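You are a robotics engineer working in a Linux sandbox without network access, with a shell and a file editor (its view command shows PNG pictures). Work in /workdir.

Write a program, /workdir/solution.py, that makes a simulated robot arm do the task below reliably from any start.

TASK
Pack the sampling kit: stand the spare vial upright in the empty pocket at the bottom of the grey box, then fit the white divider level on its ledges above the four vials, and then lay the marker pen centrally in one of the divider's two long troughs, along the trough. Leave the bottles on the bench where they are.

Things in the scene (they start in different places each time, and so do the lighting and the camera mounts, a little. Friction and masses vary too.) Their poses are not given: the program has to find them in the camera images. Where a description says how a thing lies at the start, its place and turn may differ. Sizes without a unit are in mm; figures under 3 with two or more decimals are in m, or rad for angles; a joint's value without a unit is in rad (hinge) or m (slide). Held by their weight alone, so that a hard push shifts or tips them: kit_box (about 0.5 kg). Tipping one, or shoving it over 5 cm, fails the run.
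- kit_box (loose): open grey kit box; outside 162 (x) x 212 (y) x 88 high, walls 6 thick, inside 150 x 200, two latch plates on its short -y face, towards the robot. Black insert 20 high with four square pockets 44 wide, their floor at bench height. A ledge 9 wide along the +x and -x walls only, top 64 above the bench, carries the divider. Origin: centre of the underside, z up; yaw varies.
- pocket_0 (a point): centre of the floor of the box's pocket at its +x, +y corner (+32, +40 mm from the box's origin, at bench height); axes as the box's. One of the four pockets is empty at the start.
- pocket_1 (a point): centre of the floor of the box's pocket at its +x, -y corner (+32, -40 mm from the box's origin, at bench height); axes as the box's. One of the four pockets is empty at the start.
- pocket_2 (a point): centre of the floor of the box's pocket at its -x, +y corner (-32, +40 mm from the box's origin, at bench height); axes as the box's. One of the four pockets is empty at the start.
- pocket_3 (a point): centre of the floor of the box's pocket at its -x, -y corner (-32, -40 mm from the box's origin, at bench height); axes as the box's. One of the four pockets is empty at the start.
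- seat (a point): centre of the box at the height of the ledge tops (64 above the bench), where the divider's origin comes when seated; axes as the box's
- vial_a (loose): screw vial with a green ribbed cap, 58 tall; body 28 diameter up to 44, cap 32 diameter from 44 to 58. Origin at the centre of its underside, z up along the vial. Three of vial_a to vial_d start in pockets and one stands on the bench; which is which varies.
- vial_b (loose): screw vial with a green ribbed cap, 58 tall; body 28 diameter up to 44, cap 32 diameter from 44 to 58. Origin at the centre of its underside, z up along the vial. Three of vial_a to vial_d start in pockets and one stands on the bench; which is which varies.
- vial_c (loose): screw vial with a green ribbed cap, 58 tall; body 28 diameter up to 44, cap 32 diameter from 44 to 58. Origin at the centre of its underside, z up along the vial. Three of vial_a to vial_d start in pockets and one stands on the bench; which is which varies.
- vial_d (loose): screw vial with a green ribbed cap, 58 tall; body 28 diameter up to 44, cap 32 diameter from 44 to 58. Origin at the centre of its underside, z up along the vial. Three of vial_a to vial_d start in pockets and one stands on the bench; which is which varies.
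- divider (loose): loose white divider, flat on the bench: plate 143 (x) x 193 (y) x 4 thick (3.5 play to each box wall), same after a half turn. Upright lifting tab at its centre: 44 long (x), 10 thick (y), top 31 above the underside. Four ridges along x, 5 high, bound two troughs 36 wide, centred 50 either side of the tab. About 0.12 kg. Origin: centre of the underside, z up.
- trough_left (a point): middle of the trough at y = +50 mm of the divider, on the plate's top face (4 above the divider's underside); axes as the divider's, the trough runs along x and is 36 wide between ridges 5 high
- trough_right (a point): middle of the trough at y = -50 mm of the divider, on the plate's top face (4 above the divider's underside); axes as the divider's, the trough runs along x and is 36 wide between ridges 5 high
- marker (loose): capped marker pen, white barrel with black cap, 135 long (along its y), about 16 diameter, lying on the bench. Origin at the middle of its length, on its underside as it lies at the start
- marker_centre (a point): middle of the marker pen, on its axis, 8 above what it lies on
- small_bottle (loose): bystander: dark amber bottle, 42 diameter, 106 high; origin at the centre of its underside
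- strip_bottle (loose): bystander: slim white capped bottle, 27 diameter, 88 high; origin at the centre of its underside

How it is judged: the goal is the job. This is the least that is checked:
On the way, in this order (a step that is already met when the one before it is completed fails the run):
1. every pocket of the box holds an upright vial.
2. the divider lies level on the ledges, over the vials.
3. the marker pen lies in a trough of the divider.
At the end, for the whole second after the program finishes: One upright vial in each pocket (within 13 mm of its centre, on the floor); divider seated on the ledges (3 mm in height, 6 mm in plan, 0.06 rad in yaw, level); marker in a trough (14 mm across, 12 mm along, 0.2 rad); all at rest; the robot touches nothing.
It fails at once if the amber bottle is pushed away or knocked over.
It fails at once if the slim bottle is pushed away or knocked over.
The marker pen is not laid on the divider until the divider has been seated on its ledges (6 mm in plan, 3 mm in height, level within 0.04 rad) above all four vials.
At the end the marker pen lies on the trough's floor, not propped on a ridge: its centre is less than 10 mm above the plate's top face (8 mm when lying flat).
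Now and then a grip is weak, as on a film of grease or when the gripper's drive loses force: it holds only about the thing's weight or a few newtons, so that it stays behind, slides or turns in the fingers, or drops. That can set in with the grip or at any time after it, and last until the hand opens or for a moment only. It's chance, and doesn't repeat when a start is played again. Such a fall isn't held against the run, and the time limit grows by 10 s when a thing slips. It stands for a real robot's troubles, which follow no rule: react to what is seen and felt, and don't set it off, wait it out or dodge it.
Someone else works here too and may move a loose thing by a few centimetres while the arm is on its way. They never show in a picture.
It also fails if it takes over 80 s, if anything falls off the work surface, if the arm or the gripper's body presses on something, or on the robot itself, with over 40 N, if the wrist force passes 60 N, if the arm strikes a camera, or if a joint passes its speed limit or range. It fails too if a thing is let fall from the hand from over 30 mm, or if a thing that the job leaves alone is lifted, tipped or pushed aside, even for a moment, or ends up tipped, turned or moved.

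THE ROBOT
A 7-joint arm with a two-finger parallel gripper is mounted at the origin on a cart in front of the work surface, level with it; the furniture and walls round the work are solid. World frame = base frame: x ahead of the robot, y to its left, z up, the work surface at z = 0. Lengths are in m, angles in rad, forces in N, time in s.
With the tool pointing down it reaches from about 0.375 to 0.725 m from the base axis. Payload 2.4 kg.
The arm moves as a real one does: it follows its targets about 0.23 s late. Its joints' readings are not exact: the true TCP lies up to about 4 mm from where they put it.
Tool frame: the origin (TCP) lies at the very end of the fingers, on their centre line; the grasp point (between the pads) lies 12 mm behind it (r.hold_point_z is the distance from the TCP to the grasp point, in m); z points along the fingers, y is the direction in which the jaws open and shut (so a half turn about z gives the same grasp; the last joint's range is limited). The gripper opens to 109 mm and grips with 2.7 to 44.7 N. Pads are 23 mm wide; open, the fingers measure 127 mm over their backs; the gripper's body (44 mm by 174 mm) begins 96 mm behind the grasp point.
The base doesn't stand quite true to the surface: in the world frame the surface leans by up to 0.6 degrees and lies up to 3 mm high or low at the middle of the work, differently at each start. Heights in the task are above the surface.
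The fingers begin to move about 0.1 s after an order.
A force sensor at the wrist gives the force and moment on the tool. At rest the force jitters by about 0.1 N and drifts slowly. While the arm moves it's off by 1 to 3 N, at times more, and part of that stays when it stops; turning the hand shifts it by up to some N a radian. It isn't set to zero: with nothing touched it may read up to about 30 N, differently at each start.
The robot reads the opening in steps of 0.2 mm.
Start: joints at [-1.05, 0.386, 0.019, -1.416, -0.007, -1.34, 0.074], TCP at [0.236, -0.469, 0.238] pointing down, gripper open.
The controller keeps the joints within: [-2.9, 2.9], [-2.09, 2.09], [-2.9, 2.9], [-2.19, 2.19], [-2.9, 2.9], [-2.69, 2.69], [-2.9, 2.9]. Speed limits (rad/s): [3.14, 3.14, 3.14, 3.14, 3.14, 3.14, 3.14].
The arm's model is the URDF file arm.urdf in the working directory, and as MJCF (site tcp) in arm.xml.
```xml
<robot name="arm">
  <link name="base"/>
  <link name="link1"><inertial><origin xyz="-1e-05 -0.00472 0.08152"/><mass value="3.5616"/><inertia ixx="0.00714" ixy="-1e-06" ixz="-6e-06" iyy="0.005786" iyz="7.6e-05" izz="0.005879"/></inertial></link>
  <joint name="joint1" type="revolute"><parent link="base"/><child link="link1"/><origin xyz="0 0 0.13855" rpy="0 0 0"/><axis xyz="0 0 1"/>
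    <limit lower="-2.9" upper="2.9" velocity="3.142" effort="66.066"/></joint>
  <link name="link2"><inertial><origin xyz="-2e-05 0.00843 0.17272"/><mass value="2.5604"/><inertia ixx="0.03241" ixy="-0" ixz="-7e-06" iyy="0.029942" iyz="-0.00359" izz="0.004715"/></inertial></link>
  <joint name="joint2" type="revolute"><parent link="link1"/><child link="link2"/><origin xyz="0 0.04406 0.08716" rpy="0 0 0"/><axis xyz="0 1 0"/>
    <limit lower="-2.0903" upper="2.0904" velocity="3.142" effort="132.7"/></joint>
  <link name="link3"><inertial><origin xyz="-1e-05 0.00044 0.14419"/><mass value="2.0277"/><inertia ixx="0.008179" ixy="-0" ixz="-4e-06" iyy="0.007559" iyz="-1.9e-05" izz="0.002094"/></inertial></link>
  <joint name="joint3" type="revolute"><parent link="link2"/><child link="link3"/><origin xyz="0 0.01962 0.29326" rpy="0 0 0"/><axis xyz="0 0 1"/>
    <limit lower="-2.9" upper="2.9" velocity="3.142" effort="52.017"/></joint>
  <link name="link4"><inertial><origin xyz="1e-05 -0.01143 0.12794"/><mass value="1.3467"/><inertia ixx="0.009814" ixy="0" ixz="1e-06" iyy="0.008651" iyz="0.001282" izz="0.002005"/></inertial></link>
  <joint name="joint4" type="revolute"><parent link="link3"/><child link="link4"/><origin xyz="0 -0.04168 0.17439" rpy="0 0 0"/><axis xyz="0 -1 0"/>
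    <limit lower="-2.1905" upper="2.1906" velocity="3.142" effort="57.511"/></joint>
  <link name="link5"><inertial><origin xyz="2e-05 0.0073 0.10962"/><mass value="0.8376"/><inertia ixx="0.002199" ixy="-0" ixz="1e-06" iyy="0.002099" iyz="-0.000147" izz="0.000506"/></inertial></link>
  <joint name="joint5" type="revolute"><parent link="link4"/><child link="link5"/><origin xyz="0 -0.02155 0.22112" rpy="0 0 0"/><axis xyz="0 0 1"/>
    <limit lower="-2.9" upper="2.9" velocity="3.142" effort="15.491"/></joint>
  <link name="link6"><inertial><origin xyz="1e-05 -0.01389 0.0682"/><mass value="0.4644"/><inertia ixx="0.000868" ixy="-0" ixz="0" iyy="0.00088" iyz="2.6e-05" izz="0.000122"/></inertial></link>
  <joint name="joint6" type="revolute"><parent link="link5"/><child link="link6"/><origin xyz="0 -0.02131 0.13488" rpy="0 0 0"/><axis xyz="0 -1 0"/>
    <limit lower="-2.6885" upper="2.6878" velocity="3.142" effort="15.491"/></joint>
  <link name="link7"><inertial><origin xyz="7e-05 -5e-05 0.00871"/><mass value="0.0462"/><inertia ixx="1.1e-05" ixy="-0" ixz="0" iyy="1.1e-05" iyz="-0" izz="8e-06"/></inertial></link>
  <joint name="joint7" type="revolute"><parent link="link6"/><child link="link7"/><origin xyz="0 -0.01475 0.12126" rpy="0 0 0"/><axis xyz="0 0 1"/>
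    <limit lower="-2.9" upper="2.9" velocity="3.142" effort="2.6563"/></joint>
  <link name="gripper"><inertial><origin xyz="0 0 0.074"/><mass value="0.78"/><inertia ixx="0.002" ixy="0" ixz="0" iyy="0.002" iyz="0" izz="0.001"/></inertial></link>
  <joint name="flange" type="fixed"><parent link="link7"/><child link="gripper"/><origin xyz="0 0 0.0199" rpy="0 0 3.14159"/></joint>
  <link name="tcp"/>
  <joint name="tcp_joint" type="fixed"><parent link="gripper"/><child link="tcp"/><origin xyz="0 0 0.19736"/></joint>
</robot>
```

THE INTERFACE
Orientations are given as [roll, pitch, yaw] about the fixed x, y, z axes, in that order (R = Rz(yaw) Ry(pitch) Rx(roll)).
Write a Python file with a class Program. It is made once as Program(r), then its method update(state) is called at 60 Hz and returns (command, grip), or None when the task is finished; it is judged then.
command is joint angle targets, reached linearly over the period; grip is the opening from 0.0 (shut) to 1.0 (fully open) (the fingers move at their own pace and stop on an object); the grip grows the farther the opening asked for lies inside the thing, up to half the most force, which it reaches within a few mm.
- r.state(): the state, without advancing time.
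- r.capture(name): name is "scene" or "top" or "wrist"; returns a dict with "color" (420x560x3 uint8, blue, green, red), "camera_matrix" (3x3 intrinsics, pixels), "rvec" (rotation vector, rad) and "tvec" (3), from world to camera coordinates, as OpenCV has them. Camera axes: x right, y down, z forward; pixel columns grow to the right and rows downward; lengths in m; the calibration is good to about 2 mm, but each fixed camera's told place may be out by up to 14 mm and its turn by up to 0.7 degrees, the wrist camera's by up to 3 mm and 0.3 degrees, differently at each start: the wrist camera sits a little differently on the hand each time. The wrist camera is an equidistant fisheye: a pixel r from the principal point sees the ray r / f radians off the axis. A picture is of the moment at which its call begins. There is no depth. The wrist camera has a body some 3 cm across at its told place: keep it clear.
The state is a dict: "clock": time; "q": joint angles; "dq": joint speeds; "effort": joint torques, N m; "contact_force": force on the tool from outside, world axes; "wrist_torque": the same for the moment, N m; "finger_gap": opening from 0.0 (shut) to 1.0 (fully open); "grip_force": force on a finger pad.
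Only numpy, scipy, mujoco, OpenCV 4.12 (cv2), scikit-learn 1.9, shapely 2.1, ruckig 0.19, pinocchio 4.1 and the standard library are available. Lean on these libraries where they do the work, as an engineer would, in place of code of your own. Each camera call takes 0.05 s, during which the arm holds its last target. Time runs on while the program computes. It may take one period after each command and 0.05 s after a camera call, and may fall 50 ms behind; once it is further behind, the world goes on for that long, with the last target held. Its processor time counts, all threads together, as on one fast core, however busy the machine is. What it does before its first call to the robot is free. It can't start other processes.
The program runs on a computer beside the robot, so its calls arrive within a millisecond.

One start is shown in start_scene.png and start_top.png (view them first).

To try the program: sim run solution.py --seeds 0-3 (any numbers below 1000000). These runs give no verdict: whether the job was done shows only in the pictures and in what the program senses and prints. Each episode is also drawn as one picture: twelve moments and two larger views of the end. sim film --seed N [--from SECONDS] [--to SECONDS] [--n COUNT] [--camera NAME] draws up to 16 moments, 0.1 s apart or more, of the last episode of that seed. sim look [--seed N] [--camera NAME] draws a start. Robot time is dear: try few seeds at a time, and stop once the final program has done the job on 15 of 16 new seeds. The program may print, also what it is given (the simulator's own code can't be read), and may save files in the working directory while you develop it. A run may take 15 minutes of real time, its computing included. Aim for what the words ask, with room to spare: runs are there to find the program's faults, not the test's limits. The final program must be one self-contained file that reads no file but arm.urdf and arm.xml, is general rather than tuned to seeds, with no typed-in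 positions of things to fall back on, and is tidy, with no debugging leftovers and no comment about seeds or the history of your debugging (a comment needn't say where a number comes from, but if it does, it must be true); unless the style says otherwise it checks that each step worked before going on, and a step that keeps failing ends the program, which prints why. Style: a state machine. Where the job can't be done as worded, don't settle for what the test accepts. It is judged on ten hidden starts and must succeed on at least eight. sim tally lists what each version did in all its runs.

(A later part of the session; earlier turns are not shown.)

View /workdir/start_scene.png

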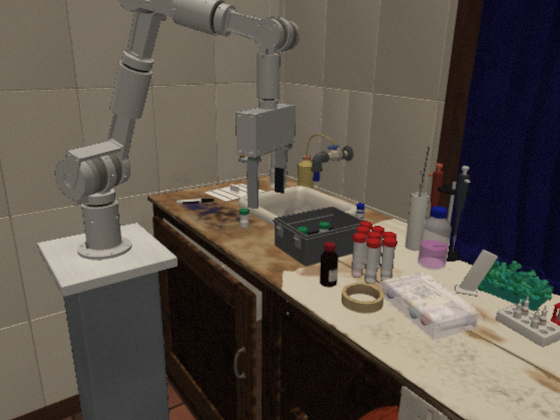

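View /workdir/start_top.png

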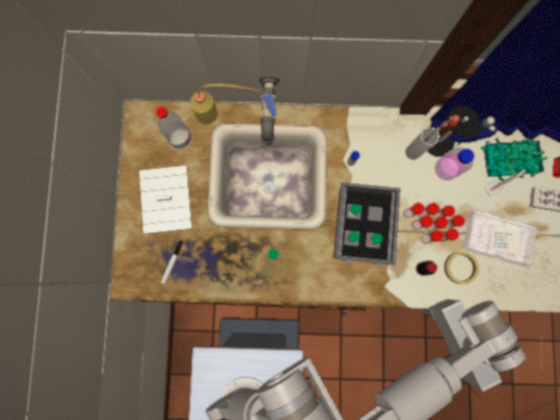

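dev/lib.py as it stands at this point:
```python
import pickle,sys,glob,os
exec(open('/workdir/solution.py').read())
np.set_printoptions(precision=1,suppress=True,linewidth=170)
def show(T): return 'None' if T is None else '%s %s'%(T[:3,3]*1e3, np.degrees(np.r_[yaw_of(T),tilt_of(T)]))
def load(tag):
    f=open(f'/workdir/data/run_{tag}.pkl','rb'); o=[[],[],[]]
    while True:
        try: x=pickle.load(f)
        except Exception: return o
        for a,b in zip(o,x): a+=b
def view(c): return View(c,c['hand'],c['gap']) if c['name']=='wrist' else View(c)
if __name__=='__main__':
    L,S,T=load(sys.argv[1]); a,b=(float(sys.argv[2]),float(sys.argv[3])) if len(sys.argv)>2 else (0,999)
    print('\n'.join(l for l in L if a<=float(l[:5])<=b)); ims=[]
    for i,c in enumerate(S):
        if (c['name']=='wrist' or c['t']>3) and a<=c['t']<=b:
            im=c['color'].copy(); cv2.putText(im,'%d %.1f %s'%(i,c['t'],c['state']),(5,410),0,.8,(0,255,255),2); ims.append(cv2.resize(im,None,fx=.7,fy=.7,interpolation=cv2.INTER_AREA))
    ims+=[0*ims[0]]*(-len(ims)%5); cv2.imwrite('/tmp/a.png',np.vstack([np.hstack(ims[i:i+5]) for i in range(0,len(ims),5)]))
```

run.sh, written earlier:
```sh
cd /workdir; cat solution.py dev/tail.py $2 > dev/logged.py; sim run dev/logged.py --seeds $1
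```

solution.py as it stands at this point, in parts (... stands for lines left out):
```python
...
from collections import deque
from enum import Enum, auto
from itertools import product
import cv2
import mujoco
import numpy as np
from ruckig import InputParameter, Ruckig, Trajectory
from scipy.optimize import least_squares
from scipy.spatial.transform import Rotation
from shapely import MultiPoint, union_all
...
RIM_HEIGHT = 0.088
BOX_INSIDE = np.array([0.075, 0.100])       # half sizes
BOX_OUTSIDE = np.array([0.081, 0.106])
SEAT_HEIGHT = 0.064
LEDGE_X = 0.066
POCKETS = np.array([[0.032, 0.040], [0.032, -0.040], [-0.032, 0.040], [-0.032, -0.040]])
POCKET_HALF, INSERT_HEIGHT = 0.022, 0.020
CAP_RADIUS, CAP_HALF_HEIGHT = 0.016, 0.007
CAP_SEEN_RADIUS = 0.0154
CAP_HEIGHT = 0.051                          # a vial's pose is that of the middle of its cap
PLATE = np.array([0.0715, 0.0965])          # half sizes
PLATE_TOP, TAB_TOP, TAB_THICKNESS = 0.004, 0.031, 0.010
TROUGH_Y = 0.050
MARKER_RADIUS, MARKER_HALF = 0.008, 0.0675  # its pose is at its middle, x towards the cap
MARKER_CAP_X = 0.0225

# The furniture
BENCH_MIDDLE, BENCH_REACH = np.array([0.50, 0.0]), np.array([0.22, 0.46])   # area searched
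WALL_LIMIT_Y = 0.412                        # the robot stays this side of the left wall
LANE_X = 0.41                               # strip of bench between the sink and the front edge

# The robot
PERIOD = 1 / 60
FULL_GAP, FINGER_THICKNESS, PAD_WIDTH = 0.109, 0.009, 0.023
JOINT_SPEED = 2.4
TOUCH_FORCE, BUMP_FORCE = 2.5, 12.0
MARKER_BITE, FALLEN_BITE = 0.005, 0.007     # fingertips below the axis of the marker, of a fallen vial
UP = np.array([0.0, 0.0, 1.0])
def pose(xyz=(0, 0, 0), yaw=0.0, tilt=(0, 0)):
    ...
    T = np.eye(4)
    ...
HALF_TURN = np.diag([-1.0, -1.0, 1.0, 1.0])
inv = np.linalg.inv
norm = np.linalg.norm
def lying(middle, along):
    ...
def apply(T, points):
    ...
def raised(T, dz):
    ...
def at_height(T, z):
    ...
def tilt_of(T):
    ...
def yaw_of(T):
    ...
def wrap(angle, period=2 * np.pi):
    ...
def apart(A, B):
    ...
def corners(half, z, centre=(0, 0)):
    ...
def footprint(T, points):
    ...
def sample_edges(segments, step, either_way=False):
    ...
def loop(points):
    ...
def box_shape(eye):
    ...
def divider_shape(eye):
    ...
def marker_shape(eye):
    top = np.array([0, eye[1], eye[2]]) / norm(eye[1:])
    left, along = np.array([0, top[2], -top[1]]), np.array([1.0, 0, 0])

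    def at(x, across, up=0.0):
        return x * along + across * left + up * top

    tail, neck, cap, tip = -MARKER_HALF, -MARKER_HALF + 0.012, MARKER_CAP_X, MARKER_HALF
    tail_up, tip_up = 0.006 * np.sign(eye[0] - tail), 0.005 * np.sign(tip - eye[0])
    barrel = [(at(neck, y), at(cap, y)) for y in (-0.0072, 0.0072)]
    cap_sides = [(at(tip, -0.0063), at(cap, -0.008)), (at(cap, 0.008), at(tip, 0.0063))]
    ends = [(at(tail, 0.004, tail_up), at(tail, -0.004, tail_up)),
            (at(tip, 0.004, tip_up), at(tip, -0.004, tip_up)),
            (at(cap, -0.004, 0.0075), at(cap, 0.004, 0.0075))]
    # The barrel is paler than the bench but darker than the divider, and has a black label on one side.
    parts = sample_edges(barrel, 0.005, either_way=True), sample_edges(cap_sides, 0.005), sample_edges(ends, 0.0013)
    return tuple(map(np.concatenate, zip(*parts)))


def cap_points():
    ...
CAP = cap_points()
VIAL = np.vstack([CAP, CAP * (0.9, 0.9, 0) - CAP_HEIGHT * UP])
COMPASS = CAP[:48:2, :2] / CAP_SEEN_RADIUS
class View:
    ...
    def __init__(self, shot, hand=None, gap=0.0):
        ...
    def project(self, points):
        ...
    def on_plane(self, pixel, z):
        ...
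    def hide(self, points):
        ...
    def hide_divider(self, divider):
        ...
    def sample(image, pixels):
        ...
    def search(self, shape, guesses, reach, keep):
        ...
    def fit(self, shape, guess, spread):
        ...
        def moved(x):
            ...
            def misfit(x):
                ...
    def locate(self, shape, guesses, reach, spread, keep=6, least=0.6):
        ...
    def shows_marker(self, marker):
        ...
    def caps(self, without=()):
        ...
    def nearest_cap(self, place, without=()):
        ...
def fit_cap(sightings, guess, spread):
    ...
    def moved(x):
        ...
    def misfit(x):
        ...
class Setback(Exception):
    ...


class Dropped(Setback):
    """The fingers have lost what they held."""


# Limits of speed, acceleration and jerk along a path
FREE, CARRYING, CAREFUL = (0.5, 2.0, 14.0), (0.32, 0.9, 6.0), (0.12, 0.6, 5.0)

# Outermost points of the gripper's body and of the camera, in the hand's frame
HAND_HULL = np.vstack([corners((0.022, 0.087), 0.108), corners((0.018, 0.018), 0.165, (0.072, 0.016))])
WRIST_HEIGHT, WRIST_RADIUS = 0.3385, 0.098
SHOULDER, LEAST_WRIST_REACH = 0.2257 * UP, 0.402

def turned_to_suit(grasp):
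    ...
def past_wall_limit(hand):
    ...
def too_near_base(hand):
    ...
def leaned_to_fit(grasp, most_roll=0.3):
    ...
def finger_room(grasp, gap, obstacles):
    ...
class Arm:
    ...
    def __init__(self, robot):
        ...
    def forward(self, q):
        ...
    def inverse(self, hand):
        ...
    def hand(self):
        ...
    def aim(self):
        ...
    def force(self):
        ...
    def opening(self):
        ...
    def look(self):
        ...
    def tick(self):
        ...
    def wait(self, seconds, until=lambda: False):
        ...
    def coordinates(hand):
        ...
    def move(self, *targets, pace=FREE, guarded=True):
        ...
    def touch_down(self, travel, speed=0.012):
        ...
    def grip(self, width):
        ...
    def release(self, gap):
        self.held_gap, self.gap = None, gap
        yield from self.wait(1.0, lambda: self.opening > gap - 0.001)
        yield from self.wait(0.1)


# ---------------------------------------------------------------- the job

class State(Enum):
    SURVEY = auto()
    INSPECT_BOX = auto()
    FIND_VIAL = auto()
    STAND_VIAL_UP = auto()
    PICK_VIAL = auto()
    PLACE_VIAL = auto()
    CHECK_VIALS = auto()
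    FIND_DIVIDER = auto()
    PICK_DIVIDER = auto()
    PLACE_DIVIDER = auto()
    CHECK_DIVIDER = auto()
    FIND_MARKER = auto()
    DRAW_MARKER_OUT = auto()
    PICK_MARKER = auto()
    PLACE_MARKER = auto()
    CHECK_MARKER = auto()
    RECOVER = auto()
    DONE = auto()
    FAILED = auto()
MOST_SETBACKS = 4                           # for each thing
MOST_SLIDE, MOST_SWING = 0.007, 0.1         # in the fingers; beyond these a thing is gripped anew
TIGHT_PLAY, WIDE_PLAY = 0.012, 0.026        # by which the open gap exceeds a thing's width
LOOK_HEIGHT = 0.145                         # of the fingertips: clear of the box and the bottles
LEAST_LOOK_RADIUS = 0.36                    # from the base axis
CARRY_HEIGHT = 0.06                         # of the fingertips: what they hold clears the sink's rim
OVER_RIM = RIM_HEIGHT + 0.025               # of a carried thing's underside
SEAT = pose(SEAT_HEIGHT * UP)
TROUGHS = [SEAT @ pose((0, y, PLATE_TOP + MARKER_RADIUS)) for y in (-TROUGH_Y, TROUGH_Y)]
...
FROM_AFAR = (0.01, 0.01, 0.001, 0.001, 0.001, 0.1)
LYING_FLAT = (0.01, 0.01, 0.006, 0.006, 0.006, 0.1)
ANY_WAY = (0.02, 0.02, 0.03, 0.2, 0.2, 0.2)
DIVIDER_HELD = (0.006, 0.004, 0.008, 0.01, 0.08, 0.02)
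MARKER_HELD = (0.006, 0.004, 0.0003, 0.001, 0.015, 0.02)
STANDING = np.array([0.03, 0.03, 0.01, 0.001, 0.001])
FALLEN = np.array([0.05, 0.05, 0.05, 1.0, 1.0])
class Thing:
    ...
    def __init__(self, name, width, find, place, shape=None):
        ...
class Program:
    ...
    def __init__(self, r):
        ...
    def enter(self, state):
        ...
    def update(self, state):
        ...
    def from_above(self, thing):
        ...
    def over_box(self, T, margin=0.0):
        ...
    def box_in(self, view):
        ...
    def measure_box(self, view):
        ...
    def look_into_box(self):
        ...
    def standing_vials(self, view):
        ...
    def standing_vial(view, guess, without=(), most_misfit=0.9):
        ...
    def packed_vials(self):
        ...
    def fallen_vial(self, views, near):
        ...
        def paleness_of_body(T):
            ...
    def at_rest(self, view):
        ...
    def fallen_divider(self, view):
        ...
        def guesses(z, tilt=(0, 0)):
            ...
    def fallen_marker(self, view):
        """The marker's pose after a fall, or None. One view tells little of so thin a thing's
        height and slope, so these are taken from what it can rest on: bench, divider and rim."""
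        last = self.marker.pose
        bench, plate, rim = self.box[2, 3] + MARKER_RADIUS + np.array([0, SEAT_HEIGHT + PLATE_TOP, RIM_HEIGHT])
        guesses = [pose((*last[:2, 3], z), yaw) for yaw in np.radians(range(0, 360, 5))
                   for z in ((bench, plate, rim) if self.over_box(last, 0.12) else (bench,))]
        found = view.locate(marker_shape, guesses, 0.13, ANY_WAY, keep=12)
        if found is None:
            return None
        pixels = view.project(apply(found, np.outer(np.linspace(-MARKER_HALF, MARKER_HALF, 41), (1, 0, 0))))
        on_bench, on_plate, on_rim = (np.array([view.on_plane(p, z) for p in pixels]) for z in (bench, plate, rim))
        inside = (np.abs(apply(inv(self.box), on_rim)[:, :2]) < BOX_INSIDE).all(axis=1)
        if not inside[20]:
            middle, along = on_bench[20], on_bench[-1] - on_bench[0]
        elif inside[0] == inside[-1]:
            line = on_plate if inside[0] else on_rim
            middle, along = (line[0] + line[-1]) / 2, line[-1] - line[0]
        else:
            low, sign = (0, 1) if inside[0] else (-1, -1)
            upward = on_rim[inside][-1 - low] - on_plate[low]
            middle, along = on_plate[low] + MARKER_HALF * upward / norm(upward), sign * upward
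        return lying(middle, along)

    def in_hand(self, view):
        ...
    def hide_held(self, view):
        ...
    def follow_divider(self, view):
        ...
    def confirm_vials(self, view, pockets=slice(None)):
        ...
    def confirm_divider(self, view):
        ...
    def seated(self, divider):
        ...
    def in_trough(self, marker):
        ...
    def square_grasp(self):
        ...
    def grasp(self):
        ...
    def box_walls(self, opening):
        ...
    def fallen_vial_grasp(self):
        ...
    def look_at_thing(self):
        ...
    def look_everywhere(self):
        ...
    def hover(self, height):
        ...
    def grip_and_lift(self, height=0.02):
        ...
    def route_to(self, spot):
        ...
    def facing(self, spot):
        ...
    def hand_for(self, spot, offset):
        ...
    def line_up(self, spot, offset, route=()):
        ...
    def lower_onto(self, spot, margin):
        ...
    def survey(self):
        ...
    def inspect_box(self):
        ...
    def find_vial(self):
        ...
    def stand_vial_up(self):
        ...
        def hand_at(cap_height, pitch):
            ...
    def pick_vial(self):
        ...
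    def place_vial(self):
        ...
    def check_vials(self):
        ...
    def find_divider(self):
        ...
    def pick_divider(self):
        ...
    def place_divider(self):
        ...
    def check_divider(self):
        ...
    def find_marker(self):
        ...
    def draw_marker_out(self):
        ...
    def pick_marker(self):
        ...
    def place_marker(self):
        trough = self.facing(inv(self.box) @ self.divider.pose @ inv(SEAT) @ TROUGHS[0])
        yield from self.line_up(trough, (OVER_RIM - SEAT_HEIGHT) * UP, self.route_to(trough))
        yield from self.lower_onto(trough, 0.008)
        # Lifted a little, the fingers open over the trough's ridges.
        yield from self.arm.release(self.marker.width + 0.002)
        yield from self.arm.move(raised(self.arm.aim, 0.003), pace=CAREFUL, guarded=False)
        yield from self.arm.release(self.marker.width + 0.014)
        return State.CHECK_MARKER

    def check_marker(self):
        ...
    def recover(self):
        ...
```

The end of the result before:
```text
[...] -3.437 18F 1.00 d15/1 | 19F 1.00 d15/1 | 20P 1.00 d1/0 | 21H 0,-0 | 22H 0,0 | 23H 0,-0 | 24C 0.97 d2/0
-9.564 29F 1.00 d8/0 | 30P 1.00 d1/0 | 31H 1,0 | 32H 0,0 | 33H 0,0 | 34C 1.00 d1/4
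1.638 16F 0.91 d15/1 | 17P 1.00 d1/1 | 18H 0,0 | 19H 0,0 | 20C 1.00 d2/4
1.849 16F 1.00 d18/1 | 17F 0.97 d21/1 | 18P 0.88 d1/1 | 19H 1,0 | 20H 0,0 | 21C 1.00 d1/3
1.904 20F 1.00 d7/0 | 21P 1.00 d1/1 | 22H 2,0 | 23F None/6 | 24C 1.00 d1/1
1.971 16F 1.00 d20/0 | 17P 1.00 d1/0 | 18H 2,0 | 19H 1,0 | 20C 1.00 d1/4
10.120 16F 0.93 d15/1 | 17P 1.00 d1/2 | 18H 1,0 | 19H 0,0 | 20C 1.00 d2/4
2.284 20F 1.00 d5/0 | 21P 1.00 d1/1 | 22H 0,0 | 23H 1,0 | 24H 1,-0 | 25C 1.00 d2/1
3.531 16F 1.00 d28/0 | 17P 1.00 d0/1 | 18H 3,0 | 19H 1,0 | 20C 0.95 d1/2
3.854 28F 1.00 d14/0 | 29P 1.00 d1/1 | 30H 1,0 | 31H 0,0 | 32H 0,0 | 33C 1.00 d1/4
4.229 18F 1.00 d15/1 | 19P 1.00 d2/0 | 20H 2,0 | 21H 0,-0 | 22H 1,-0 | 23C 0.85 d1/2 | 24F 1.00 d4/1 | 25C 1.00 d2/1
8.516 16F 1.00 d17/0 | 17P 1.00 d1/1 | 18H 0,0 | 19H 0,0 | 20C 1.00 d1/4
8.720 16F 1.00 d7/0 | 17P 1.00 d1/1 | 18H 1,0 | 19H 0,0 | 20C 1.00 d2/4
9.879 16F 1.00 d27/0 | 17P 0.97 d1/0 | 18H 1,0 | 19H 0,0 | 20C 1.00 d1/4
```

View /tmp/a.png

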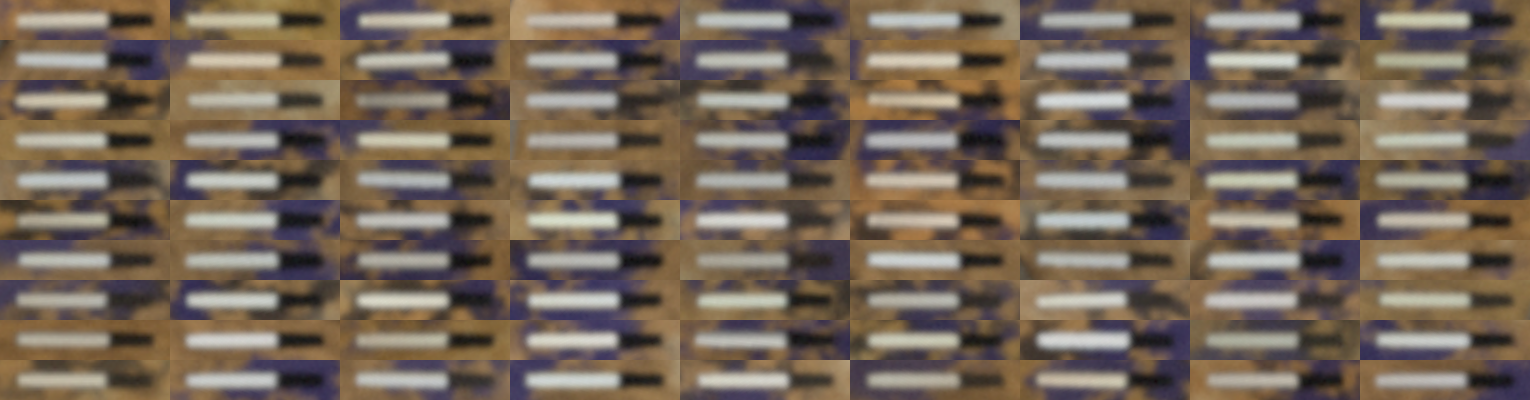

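```bash
cd /workdir; python3 - <<'E'
exec(open('dev/ed.py').read())
rep('''    ends = [(at(tail, 0.004, tail_up), at(tail, -0.004, tail_up)),
            (at(tip, 0.004, tip_up), at(tip, -0.004, tip_up)),
            (at(cap, -0.004, 0.0075), at(cap, 0.004, 0.0075))]
''','''    tail_end = [(at(tail, 0.004, tail_up), at(tail, -0.004, tail_up))]
    cap_ends = [(at(tip, 0.004, tip_up), at(tip, -0.004, tip_up)), (at(cap, -0.004, 0.0075), at(cap, 0.004, 0.0075))]
''')
rep("parts = sample_edges(barrel, 0.005, either_way=True), sample_edges(cap_sides, 0.005), sample_edges(ends, 0.0013)","parts = [sample_edges(barrel, 0.005, either_way=True), sample_edges(tail_end, 0.0013, either_way=True),\n             sample_edges(cap_sides, 0.005), sample_edges(cap_ends, 0.0013)]")
E
OMP_NUM_THREADS=1 python3 dev/reg3.py | grep -E "None|NONE|FAIL" | grep -v "^  "; cp /tmp/a.png /tmp/b.png;  bash dev/run.sh 8 dev/rim.py; python3 dev/lib.py -0.152 39 99
```

View /tmp/a.png

View /tmp/b.png

```text
-0.152 16F 1.00 d10/1 | 17P 1.00 d0/1 | 18H 0,0 | 19F 0.74 d37/None | 20P 1.00 d15/None | 21P 1.00 d36/1 | 22F 1.00 d36/1 | 23P 1.00 d15/None | 24P 0.98 d37/0 | 25F 1.00 d36/1 | 26P 1.00 d16/None | 27P 0.93 d36/1 | 28F 0.98 d36/None | 29P 1.00 d15/None | 30P 1.00 d36/0
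-0.316 22F 1.00 d16/0 | 23P 1.00 d1/0 | 24H 2,0 | 25H 0,0 | 26F None/40 | 27P 1.00 d4/0 | 28H 1,0 | 29H 0,0 | 30H 1,-0 | 31C 1.00 d1/1
-9.564 29F 1.00 d8/0 | 30P 1.00 d1/0 | 31H 1,0 | 32H 0,0 | 33H 0,0 | 34C 1.00 d1/None
1.904 20F 1.00 d7/0 | 21P 1.00 d1/1 | 22H 2,0 | 23F None/6 | 24C 1.00 d1/1
seed 8: ran (57.83 s, 0.83 s of it while the program computed)
  peaks : {'wrist_N': 13.01, 'joint_speed': 0.54}; upsets: ['divider was moved 16 mm at 16.4 s']
    tag -0.152
        25.3    RES vials [ 2.1  0.2 -0.9] [ 1.7 -3.  -1.6] None None
        56.5    RES seat [-0.6 -0.1 -1.5] [0.3 1.1 0.2]
        56.5    RES trough [  0.3 -51.   13.5] [179.8  -0.   -0. ]
       touch ['True 10.4/4.6', 'False 12.0/0.4', 'True 5.1/7.1', 'True 6.8/13.8', 'False 16.0/0.8', 'True 7.8/6.9'] WEAK 41.3-41.6 n=15
    inject 41.2 [ 449.3 -240.1  123. ] [-97.6  -0.3   0. ]
    41.6 s, PLACE_MARKER: it slipped out of the fingers
    The kit is packed.
1 run
 41.6 == RECOVER gap 9.0 force 0.0
 43.0 == FIND_MARKER gap 24.0 force 0.0
 43.9 shot 19 wrist [ 528.1 -267.7  147.1] [-97.6  -0.3  -0. ]
 43.9    anywhere [ 500.3 -298.4   89.9] [79.2  9.9 -1.9]
 43.9    RES trough [-26.3 -37.8  25.8] [176.9   0.6  10.4]
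 43.9 == PICK_MARKER gap 108.9 force 0.0
 45.9 shot 20 wrist [ 500.6 -297.7  115.9] [-100.8    9.9   -1.9]
 45.9    rest [ 500.2 -299.    87.5] [79.2  9.9 -1.9]
 48.4 touch False after 16.0 of 16.0, peak 0.8
 50.3 shot 21 wrist [ 500.4 -298.1  101.9] [-100.7    9.9   -1.9]
 50.3    held True [-0.  -0.8  5.1] [179.9   0.   -0. ]
 50.3 == PLACE_MARKER gap 15.8 force 22.3
 51.8 shot 22 wrist [ 486.3 -321.9  120.4] [-97.4  -0.1   0. ]
 51.8    held True [ 0.  -0.9  5.1] [179.8  -0.   -0.1]
 51.8    div [ 534.9 -329.8   64.6] [-97.6  -0.3   0.1]
 54.0 touch True after 7.8 of 17.0, peak 6.9
 55.2 == CHECK_MARKER gap 29.9 force 0.0
 56.5 shot 23 wrist [ 528.4 -268.5  148.1] [-97.7  -0.3  -0. ]
 56.5    rest [ 484.5 -323.2   77.8] [82.4 -0.3  0.1]
 56.5    div [ 535.1 -329.5   64.4] [-97.4  -0.3   0. ]
 56.5    box [ 534.6 -330.3    2. ] [-97.8  -0.3   0. ]
 56.5    RES seat [-0.6 -0.1 -1.5] [0.3 1.1 0.2]
 56.5    RES trough [  0.3 -51.   13.5] [179.8  -0.   -0. ]
 56.5 == DONE gap 30.1 force 0.0
```

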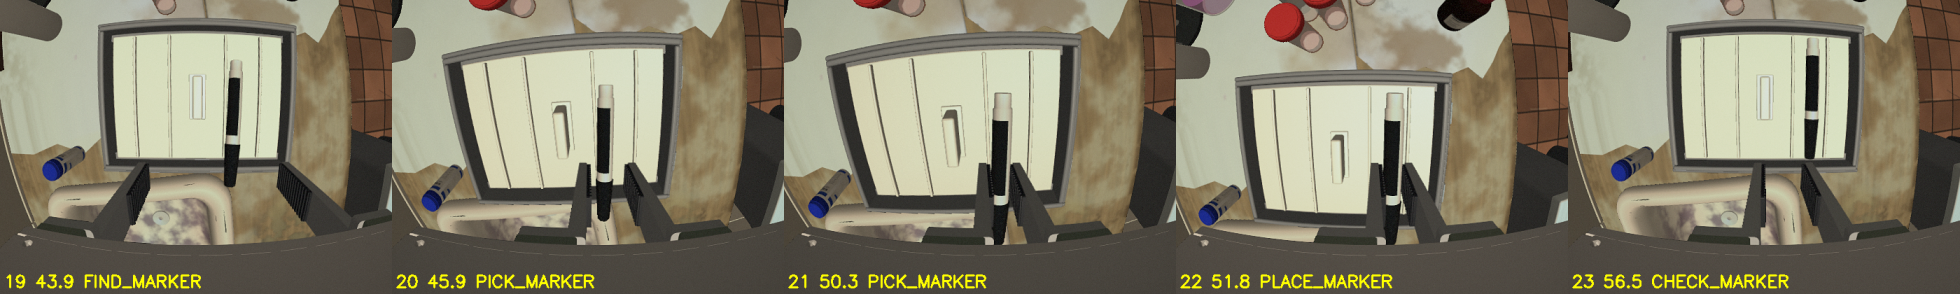

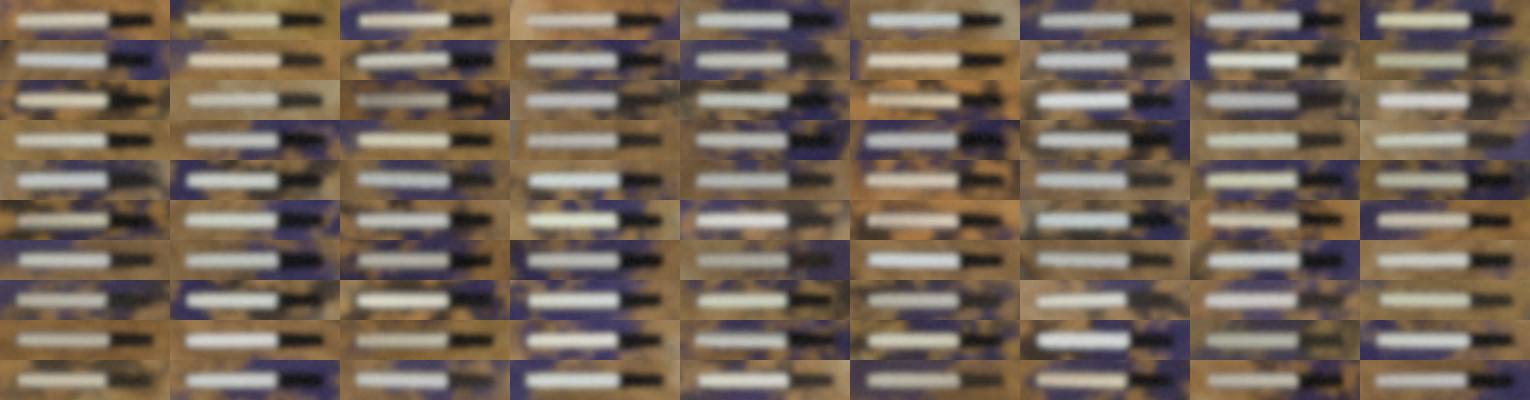

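```bash
cd /workdir; python3 - <<'E'
exec(open('dev/ed.py').read())
rep("0.13, ANY_WAY, keep=12)","0.13, ANY_WAY, keep=30)")
rep("CAP_SEEN_RADIUS = 0.0154\n","CAP_SEEN_RADIUS = 0.0154                    # the ribbed cap looks a little slimmer than it is\n")
rep("MARKER_CAP_X = 0.0225\n","MARKER_CAP_X = 0.0225                       # where the cap begins\n")
E
python3 -m pyflakes solution.py; awk 'length>120' solution.py; grep -n -i -E "seed|debug|pickle|open\(" solution.py; wc -l solution.py; sed -n 1,48p solution.py; for r in 200-203 204-207; do sim run solution.py --seeds $r | sed 's/(forces smoothed.*limit)//' | grep -v -E "drawn|printed"; done
```

```text
1223 solution.py
"""Packs the sampling kit: spare vial into its pocket, divider onto the ledges, marker into a trough.

The top camera gives rough places. The wrist camera then measures each thing before it is gripped,
in the hand, and after it is let go, by fitting the thing's known shape to the picture.
Poses are 4x4 matrices in the world frame unless said otherwise; units are m, rad, N and s.
The hand's frame is at the TCP: x to the wrist camera's side, y across the jaws, z up the fingers.
"""
from collections import deque
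from enum import Enum, auto
from itertools import product

import cv2
import mujoco
import numpy as np
from ruckig import InputParameter, Ruckig, Trajectory
from scipy.optimize import least_squares
from scipy.spatial.transform import Rotation
from shapely import MultiPoint, union_all

# The things
RIM_HEIGHT = 0.088
BOX_INSIDE = np.array([0.075, 0.100])       # half sizes
BOX_OUTSIDE = np.array([0.081, 0.106])
SEAT_HEIGHT = 0.064
LEDGE_X = 0.066
POCKETS = np.array([[0.032, 0.040], [0.032, -0.040], [-0.032, 0.040], [-0.032, -0.040]])
POCKET_HALF, INSERT_HEIGHT = 0.022, 0.020
CAP_RADIUS, CAP_HALF_HEIGHT = 0.016, 0.007
CAP_SEEN_RADIUS = 0.0154                    # the ribbed cap looks a little slimmer than it is
CAP_HEIGHT = 0.051                          # a vial's pose is that of the middle of its cap
PLATE = np.array([0.0715, 0.0965])          # half sizes
PLATE_TOP, TAB_TOP, TAB_THICKNESS = 0.004, 0.031, 0.010
TROUGH_Y = 0.050
MARKER_RADIUS, MARKER_HALF = 0.008, 0.0675  # its pose is at its middle, x towards the cap
MARKER_CAP_X = 0.0225                       # where the cap begins

# The furniture
BENCH_MIDDLE, BENCH_REACH = np.array([0.50, 0.0]), np.array([0.22, 0.46])   # area searched
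WALL_LIMIT_Y = 0.412                        # the robot stays this side of the left wall
LANE_X = 0.41                               # strip of bench between the sink and the front edge

# The robot
PERIOD = 1 / 60
FULL_GAP, FINGER_THICKNESS, PAD_WIDTH = 0.109, 0.009, 0.023
JOINT_SPEED = 2.4
TOUCH_FORCE, BUMP_FORCE = 2.5, 12.0
MARKER_BITE, FALLEN_BITE = 0.005, 0.007     # fingertips below the axis of the marker, of a fallen vial
UP = np.array([0.0, 0.0, 1.0])
seed 200: ran (48.56 s, 1.57 s of it while the program computed)
  peaks : {'wrist_N': 12.21, 'joint_speed': 0.53}
    The kit is packed.
seed 201: ran (49.67 s, 0.67 s of it while the program computed)
  peaks : {'wrist_N': 11.16, 'joint_speed': 0.46}
    The kit is packed.
seed 202: ran (58.26 s, 0.76 s of it while the program computed)
  peaks : {'wrist_N': 12.34, 'joint_speed': 0.64}
    39.2 s, PICK_MARKER: it slipped out of the fingers
    The kit is packed.
seed 203: ran (63.25 s, 0.67 s of it while the program computed)
  peaks : {'wrist_N': 9.97, 'joint_speed': 0.55}; upsets: ['vial_a was moved 23 mm at 1.7 s']
    21.9 s, PICK_DIVIDER: it slid in the fingers
    29.3 s, PICK_DIVIDER: it slid in the fingers
    The kit is packed.
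4 run
seed 204: ran (47.03 s, 0.66 s of it while the program computed)
  peaks : {'wrist_N': 12.04, 'joint_speed': 0.53}
    The kit is packed.
seed 205: ran (53.22 s, 0.22 s of it while the program computed)
  peaks : {'wrist_N': 9.45, 'joint_speed': 0.59}; upsets: ['vial_a was moved 21 mm at 1.4 s']
    19.3 s, PICK_DIVIDER: it slipped out of the fingers
    The kit is packed.
seed 206: ran (47.13 s, 0.63 s of it while the program computed)
  peaks : {'wrist_N': 11.82, 'joint_speed': 0.59}; upsets: ['vial_a was moved 22 mm at 3.1 s']
    The kit is packed.
seed 207: ran (47.5 s, 0.63 s of it while the program computed)
  peaks : {'wrist_N': 13.11, 'joint_speed': 0.5}; upsets: ['divider was moved 16 mm at 16.0 s']
    The kit is packed.
4 run
```

```bash
cd /workdir; for r in 208-211 212-215; do sim run solution.py --seeds $r | sed 's/(forces smoothed.*limit)//' | grep -v -E "drawn|printed"; done; python3 - <<'E'
import cv2,glob,numpy as np
ims=[]
for s in range(200,216):
    im=cv2.imread(glob.glob(f'pics/film_*_{s}.png')[0])[675:1025,70:550].copy(); cv2.putText(im,str(s),(5,340),0,.8,(0,255,255),2); ims.append(im)
cv2.imwrite('/tmp/a.png',np.vstack([np.hstack(ims[i:i+4]) for i in range(0,16,4)]))
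E
sim tally | tail -8
```

View /tmp/a.png

```text
seed 208: ran (48.8 s, 1.07 s of it while the program computed)
  peaks : {'wrist_N': 13.18, 'joint_speed': 0.45}
    The kit is packed.
seed 209: ran (69.18 s, 1.85 s of it while the program computed)
  peaks : {'wrist_N': 11.17, 'joint_speed': 0.65}
    47.5 s, CHECK_MARKER: the divider does not lie level on the ledges
    52.8 s, FIND_MARKER: it is not where it was expected
    57.8 s, FIND_MARKER: it is not where it was expected
    62.8 s, FIND_MARKER: it is not where it was expected
    67.8 s, FIND_MARKER: it is not where it was expected
    Stopped: packing the marker keeps failing, for the reasons above.
seed 210: ran (50.47 s, 0.67 s of it while the program computed)
  peaks : {'wrist_N': 14.34, 'joint_speed': 0.63}; upsets: ['divider was moved 23 mm at 16.1 s']
    The kit is packed.
seed 211: ran (47.58 s, 0.68 s of it while the program computed)
  peaks : {'wrist_N': 12.98, 'joint_speed': 0.49}; upsets: ['vial_a was moved 22 mm at 3.2 s']
    The kit is packed.
4 run
seed 212: ran (47.43 s, 0.63 s of it while the program computed)
  peaks : {'wrist_N': 11.61, 'joint_speed': 0.43}
    The kit is packed.
seed 213: ran (46.82 s, 0.68 s of it while the program computed)
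  peaks : {'wrist_N': 8.27, 'joint_speed': 0.57}
    The kit is packed.
seed 214: ran (48.13 s, 0.64 s of it while the program computed)
  peaks : {'wrist_N': 7.77, 'joint_speed': 0.44}; upsets: ['divider was moved 24 mm at 16.0 s']
    The kit is packed.
seed 215: ran (49.32 s, 1.08 s of it while the program computed)
  peaks : {'wrist_N': 9.03, 'joint_speed': 0.42}; upsets: ['divider was moved 25 mm at 16.7 s']
    The kit is packed.
4 run
version 15, dev/logged.py: 1 runs, on seeds 7; peak wrist force 10 N, highest fall 0 mm, largest shift of a thing to be left alone 0 mm
version 16, dev/logged.py: 1 runs, on seeds 5; peak wrist force 15 N, highest fall 26 mm, largest shift of a thing to be left alone 0 mm
version 17, dev/logged.py: 6 runs, on seeds 100-105; peak wrist force 14 N, highest fall 0 mm, largest shift of a thing to be left alone 0 mm
version 18, dev/logged.py: 1 runs, on seeds 5; peak wrist force 4 N, highest fall 40 mm, largest shift of a thing to be left alone 0 mm
version 19, dev/logged.py: 1 runs, on seeds 5; peak wrist force 8 N, highest fall 55 mm, largest shift of a thing to be left alone 0 mm
version 20, dev/logged.py: 1 runs, on seeds 8; peak wrist force 13 N, highest fall 22 mm, largest shift of a thing to be left alone 0 mm
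version 21, dev/logged.py: 1 runs, on seeds 8; peak wrist force 13 N, highest fall 20 mm, largest shift of a thing to be left alone 0 mm
version 22, solution.py as it stands: 16 runs, on seeds 200-215; peak wrist force 14 N, highest fall 1 mm, largest shift of a thing to be left alone 0 mm
```

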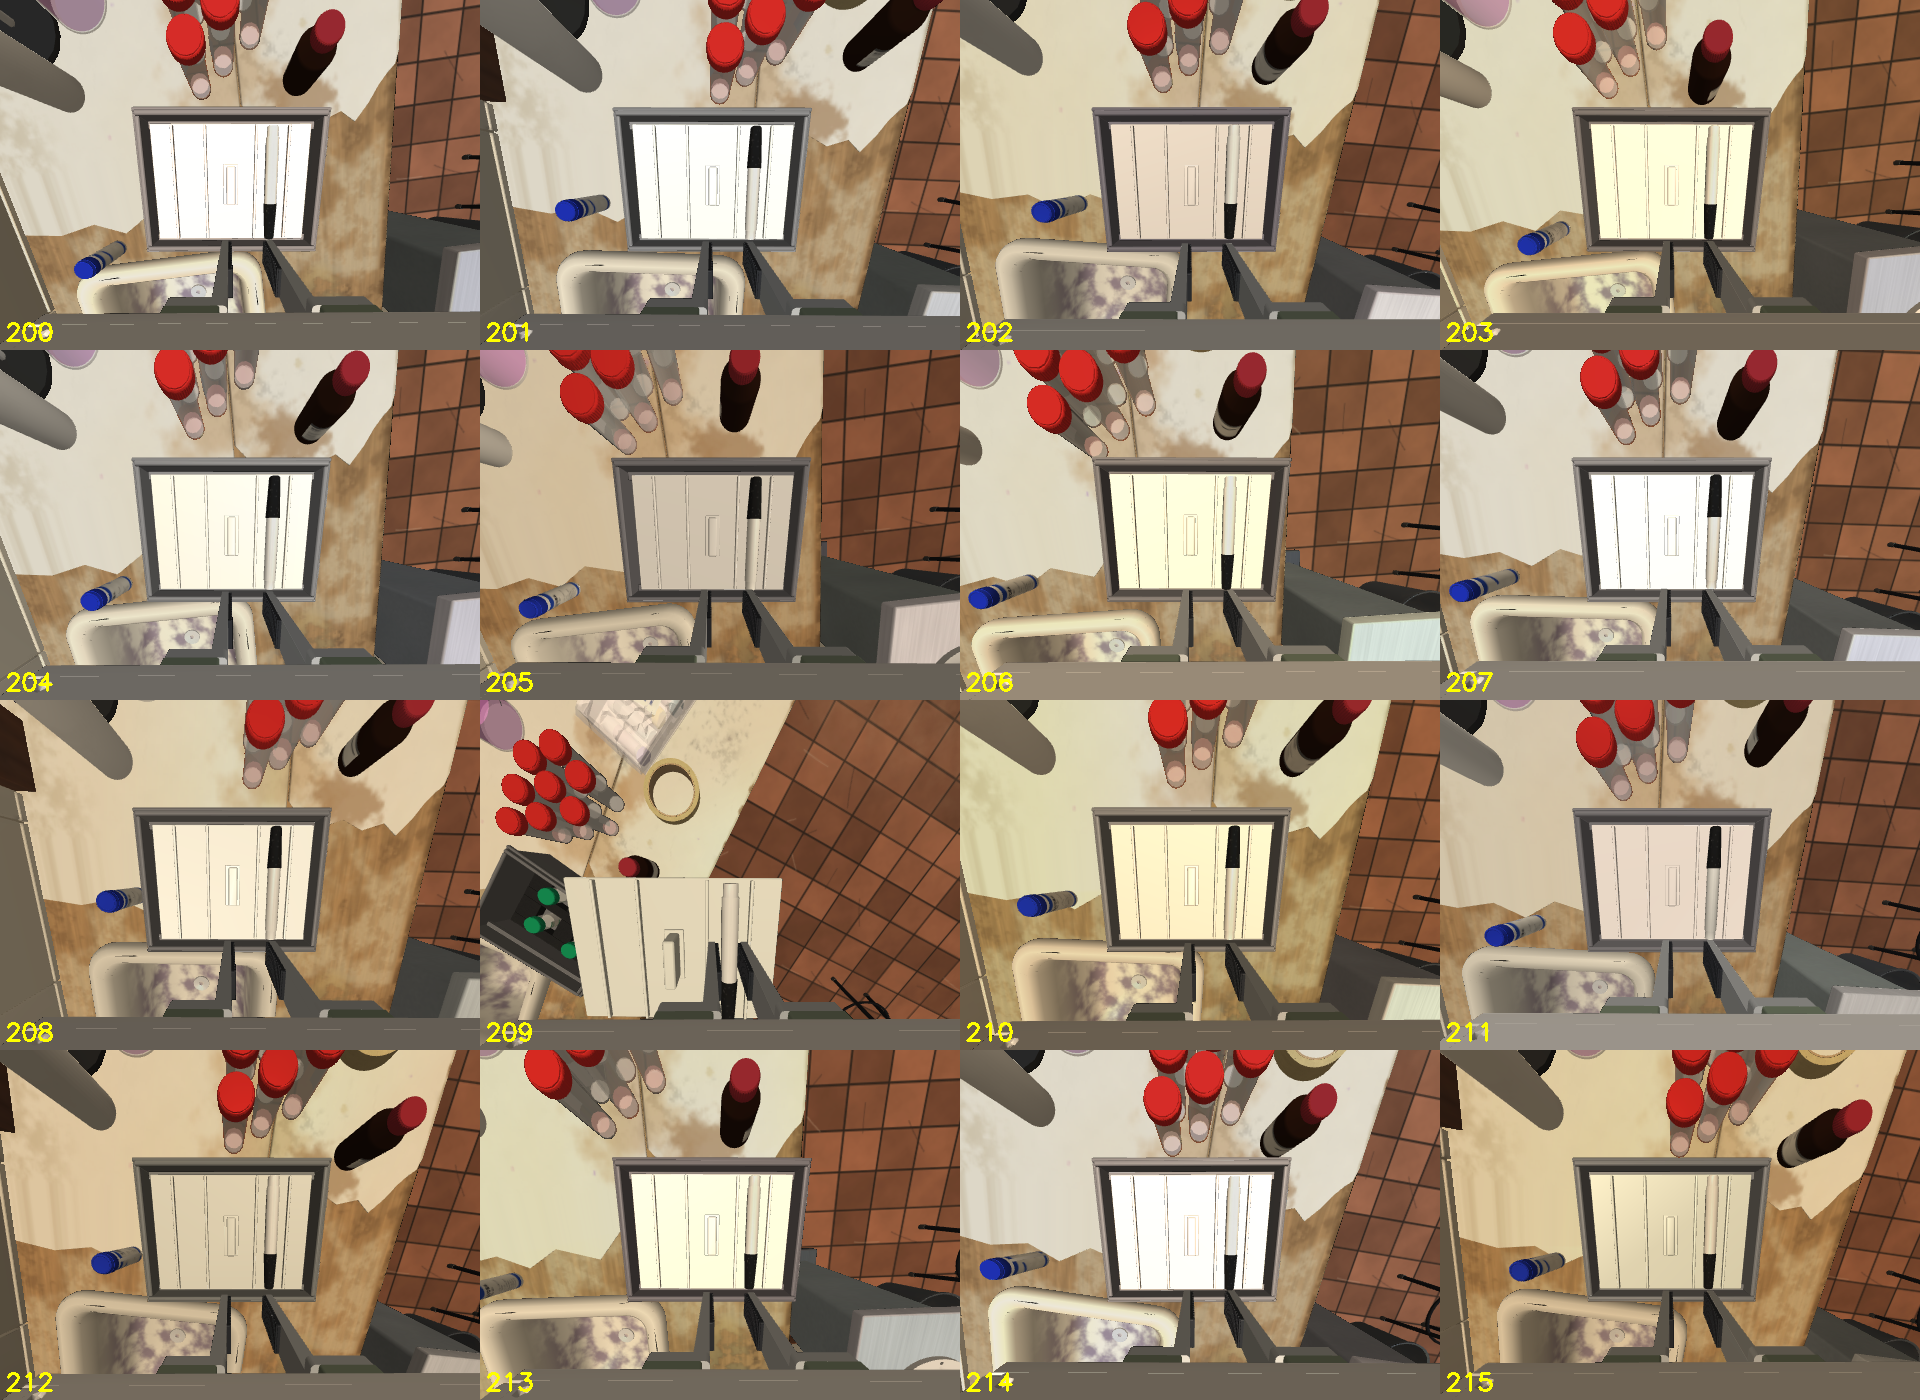

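```bash
cd /workdir; python3 - <<'E'
exec(open('dev/ed.py').read())
rep('''        # Lifted a little, the fingers open over the trough's ridges.
        yield from self.arm.release(self.marker.width + 0.002)
        yield from self.arm.move(raised(self.arm.aim, 0.003), pace=CAREFUL, guarded=False)
''','''        # The fingers nearly fill the trough: they only just let go until they are above its ridges.
        yield from self.arm.release(self.arm.opening + 0.0016)
        yield from self.arm.move(raised(self.arm.aim, RIDGE_HEIGHT + 0.003), pace=CREEPING)
''')
rep('''        yield from self.wait(0.1)

''','''        yield from self.wait(0.1)
        if self.opening < gap - 0.002:      # their backs have met something: don't wedge them
            self.gap = self.opening - 0.0015
            yield from self.wait(0.25)

''')
rep("FREE, CARRYING, CAREFUL = (0.5, 2.0, 14.0), (0.32, 0.9, 6.0), (0.12, 0.6, 5.0)","FREE, CARRYING = (0.5, 2.0, 14.0), (0.32, 0.9, 6.0)\nCAREFUL, CREEPING = (0.12, 0.6, 5.0), (0.02, 0.1, 1.0)")
rep("PLATE_TOP, TAB_TOP, TAB_THICKNESS = 0.004, 0.031, 0.010","PLATE_TOP, RIDGE_HEIGHT, TAB_THICKNESS = 0.004, 0.005, 0.010")
import re
print([n for n in set(re.findall(r'\b[A-Z][A-Z_]{2,}\b',s)) if len(re.findall(r'\b'+n+r'\b',s))==1], [n for n in re.findall(r'def (\w+)',s) if len(re.findall(r'\b'+n+r'\b',s,re.I))==1])
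E
bash dev/run.sh 209; python3 dev/lib.py $(grep tag /tmp/out.txt | awk '{print $2}') 32 99; bash dev/run.sh 202; python3 dev/lib.py $(grep tag /tmp/out.txt | awk '{print $2}') 32 99
```

```text
['INTER_LINEAR', 'TCP', 'MORPH_OPEN', 'RETR_EXTERNAL', 'MORPH_CLOSE', 'MORPH_ELLIPSE', 'CHAIN_APPROX_NONE', 'BORDER_REPLICATE'] ['update']
seed 209: ran (54.71 s, 0.69 s of it while the program computed)
  peaks : {'wrist_N': 11.86, 'joint_speed': 0.59}
    tag -4.684
        31.8    RES vials [1.9 0.5 0.6] [-2.4 -1.6 -1.6] None None
        53.4    RES seat [-0.2 -0.4 -1.6] [-0.   0.3  0.1]
        53.4    RES trough [  0.3 -50.5  13.7] [180.  -0.  -0.]
       touch ['True 10.2/5.4', 'False 12.0/0.2', 'True 5.3/7.4', 'True 7.6/12.5', 'True 8.6/7.5'] WEAK 19.1-19.8 n=42
    19.8 s, PICK_DIVIDER: it slipped out of the fingers
    The kit is packed.
1 run
 34.3 touch False after 12.0 of 12.0, peak 0.2
 35.9 touch True after 5.3 of 13.0, peak 7.4
 36.4 == CHECK_DIVIDER gap 29.9 force 0.0
 37.5 shot 18 wrist [ 489.2 -256.3  149.7] [-101.    -0.2    0.1]
 37.5    div [ 492.  -318.3   67.4] [-101.1   -0.2    0.1]
 37.5    box [ 491.9 -318.9    5.2] [-101.    -0.2    0.1]
 37.5    RES seat [-0.3 -0.1 -1.9] [-0.1 -0.   0.2]
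 37.5 == FIND_MARKER gap 30.1 force 0.0
 39.4 shot 19 wrist [383.5 233.1 145.3] [-42.8   0.1  -0. ]
 39.4    rest [403.  231.8  10. ] [136.9   0.    0. ]
 39.4    RES trough [-522.9 -193.1  -55.8] [-122.     0.     0.2]
 39.4 == PICK_MARKER gap 70.1 force 0.0
 40.5 shot 20 wrist [403.7 231.5  36.1] [-43.2   0.   -0.1]
 40.5    rest [402.6 231.4  10.5] [136.7   0.    0. ]
 42.5 touch True after 7.6 of 16.0, peak 12.5
 44.5 shot 21 wrist [402.6 231.4  25.2] [-43.3   0.    0. ]
 44.5    held True [ 0.1 -0.5  4.6] [-179.9    0.     0. ]
 44.5 == PLACE_MARKER gap 15.0 force 22.3
 48.4 shot 22 wrist [ 443.2 -308.1  124.3] [-101.2   -0.2    0.1]
 48.4    held True [ 0.6 -0.7  4.6] [180.   0.  -0.]
 48.4    div [ 492.3 -318.4   67.9] [-101.2   -0.2    0.1]
 50.7 touch True after 8.6 of 17.0, peak 7.5
 52.1 == CHECK_MARKER gap 29.9 force 0.0
 53.4 shot 23 wrist [ 489.3 -256.7  151. ] [-101.    -0.2    0. ]
 53.4    rest [ 442.4 -308.9   81.3] [78.9 -0.2  0.1]
 53.4    div [ 492.  -318.4   67.6] [-101.1   -0.2    0.1]
 53.4    box [ 492.1 -318.9    5.2] [-101.1   -0.3    0.1]
 53.4    RES seat [-0.2 -0.4 -1.6] [-0.   0.3  0.1]
 53.4    RES trough [  0.3 -50.5  13.7] [180.  -0.  -0.]
 53.4 == DONE gap 30.1 force 0.0
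seed 202: ran (51.2 s, 0.63 s of it while the program computed)
  peaks : {'wrist_N': 12.19, 'joint_speed': 0.64}
    tag -5.506
        24.8    RES vials [ 1.8  0.2 -0. ] [ 0.4 -1.1 -1.2] None None
        49.9    RES seat [-0.2 -0.  -1.6] [-0.1 -0.2 -0.2]
        49.9    RES trough [  1.  -49.4  11.8] [-178.4    0.     0. ]
       touch ['True 10.0/5.4', 'False 12.0/0.5', 'True 5.3/6.0', 'True 5.1/12.3', 'True 8.6/6.7'] 
    The kit is packed.
1 run
 32.5 shot 16 wrist [348.  293.9 145.3] [-115.3    0.    -0. ]
 32.5    rest [327.7 275.    7.2] [-115.6   -0.     0. ]
 32.5    RES trough [-612.1 -136.9  -54.1] [-29.9  -0.1  -0.1]
 32.5 == PICK_MARKER gap 70.1 force 0.0
 34.9 shot 17 wrist [328.3 275.4  32.7] [64.3  0.  -0. ]
 34.9    rest [325.8 270.7   5.2] [-115.7   -0.     0. ]
 35.6 shot 18 wrist [325.4 270.6  29.5] [64.3 -0.1  0.1]
 35.6    rest [326.  270.8   5.2] [-115.8   -0.     0. ]
 37.5 touch True after 5.1 of 16.0, peak 12.3
 39.5 shot 19 wrist [326.  270.8  22.5] [64.2 -0.   0. ]
 39.5    held True [-0.4  0.2  2.1] [180.   0.  -0.]
 39.5 == PLACE_MARKER gap 15.2 force 22.3
 44.9 shot 20 wrist [ 459.4 -329.4  119.4] [-85.8   0.1  -0.1]
 44.9    held True [-0.5 -0.1  2.1] [179.8   0.   -0. ]
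 44.9    div [ 510.4 -325.2   60.5] [-85.7   0.1  -0.1]
 47.2 touch True after 8.6 of 17.0, peak 6.7
 48.6 == CHECK_MARKER gap 29.9 force 0.0
 49.9 shot 21 wrist [ 491.  -267.1  143.2] [-85.5   0.1  -0.1]
 49.9    rest [ 460.8 -330.    71.8] [95.8  0.1 -0.1]
 49.9    div [ 509.9 -325.3   60.1] [-85.7   0.1  -0. ]
 49.9    box [ 510.1 -325.3   -2.4] [-85.5   0.1  -0. ]
 49.9    RES seat [-0.2 -0.  -1.6] [-0.1 -0.2 -0.2]
 49.9    RES trough [  1.  -49.4  11.8] [-178.4    0.     0. ]
 49.9 == DONE gap 30.1 force 0.0
```

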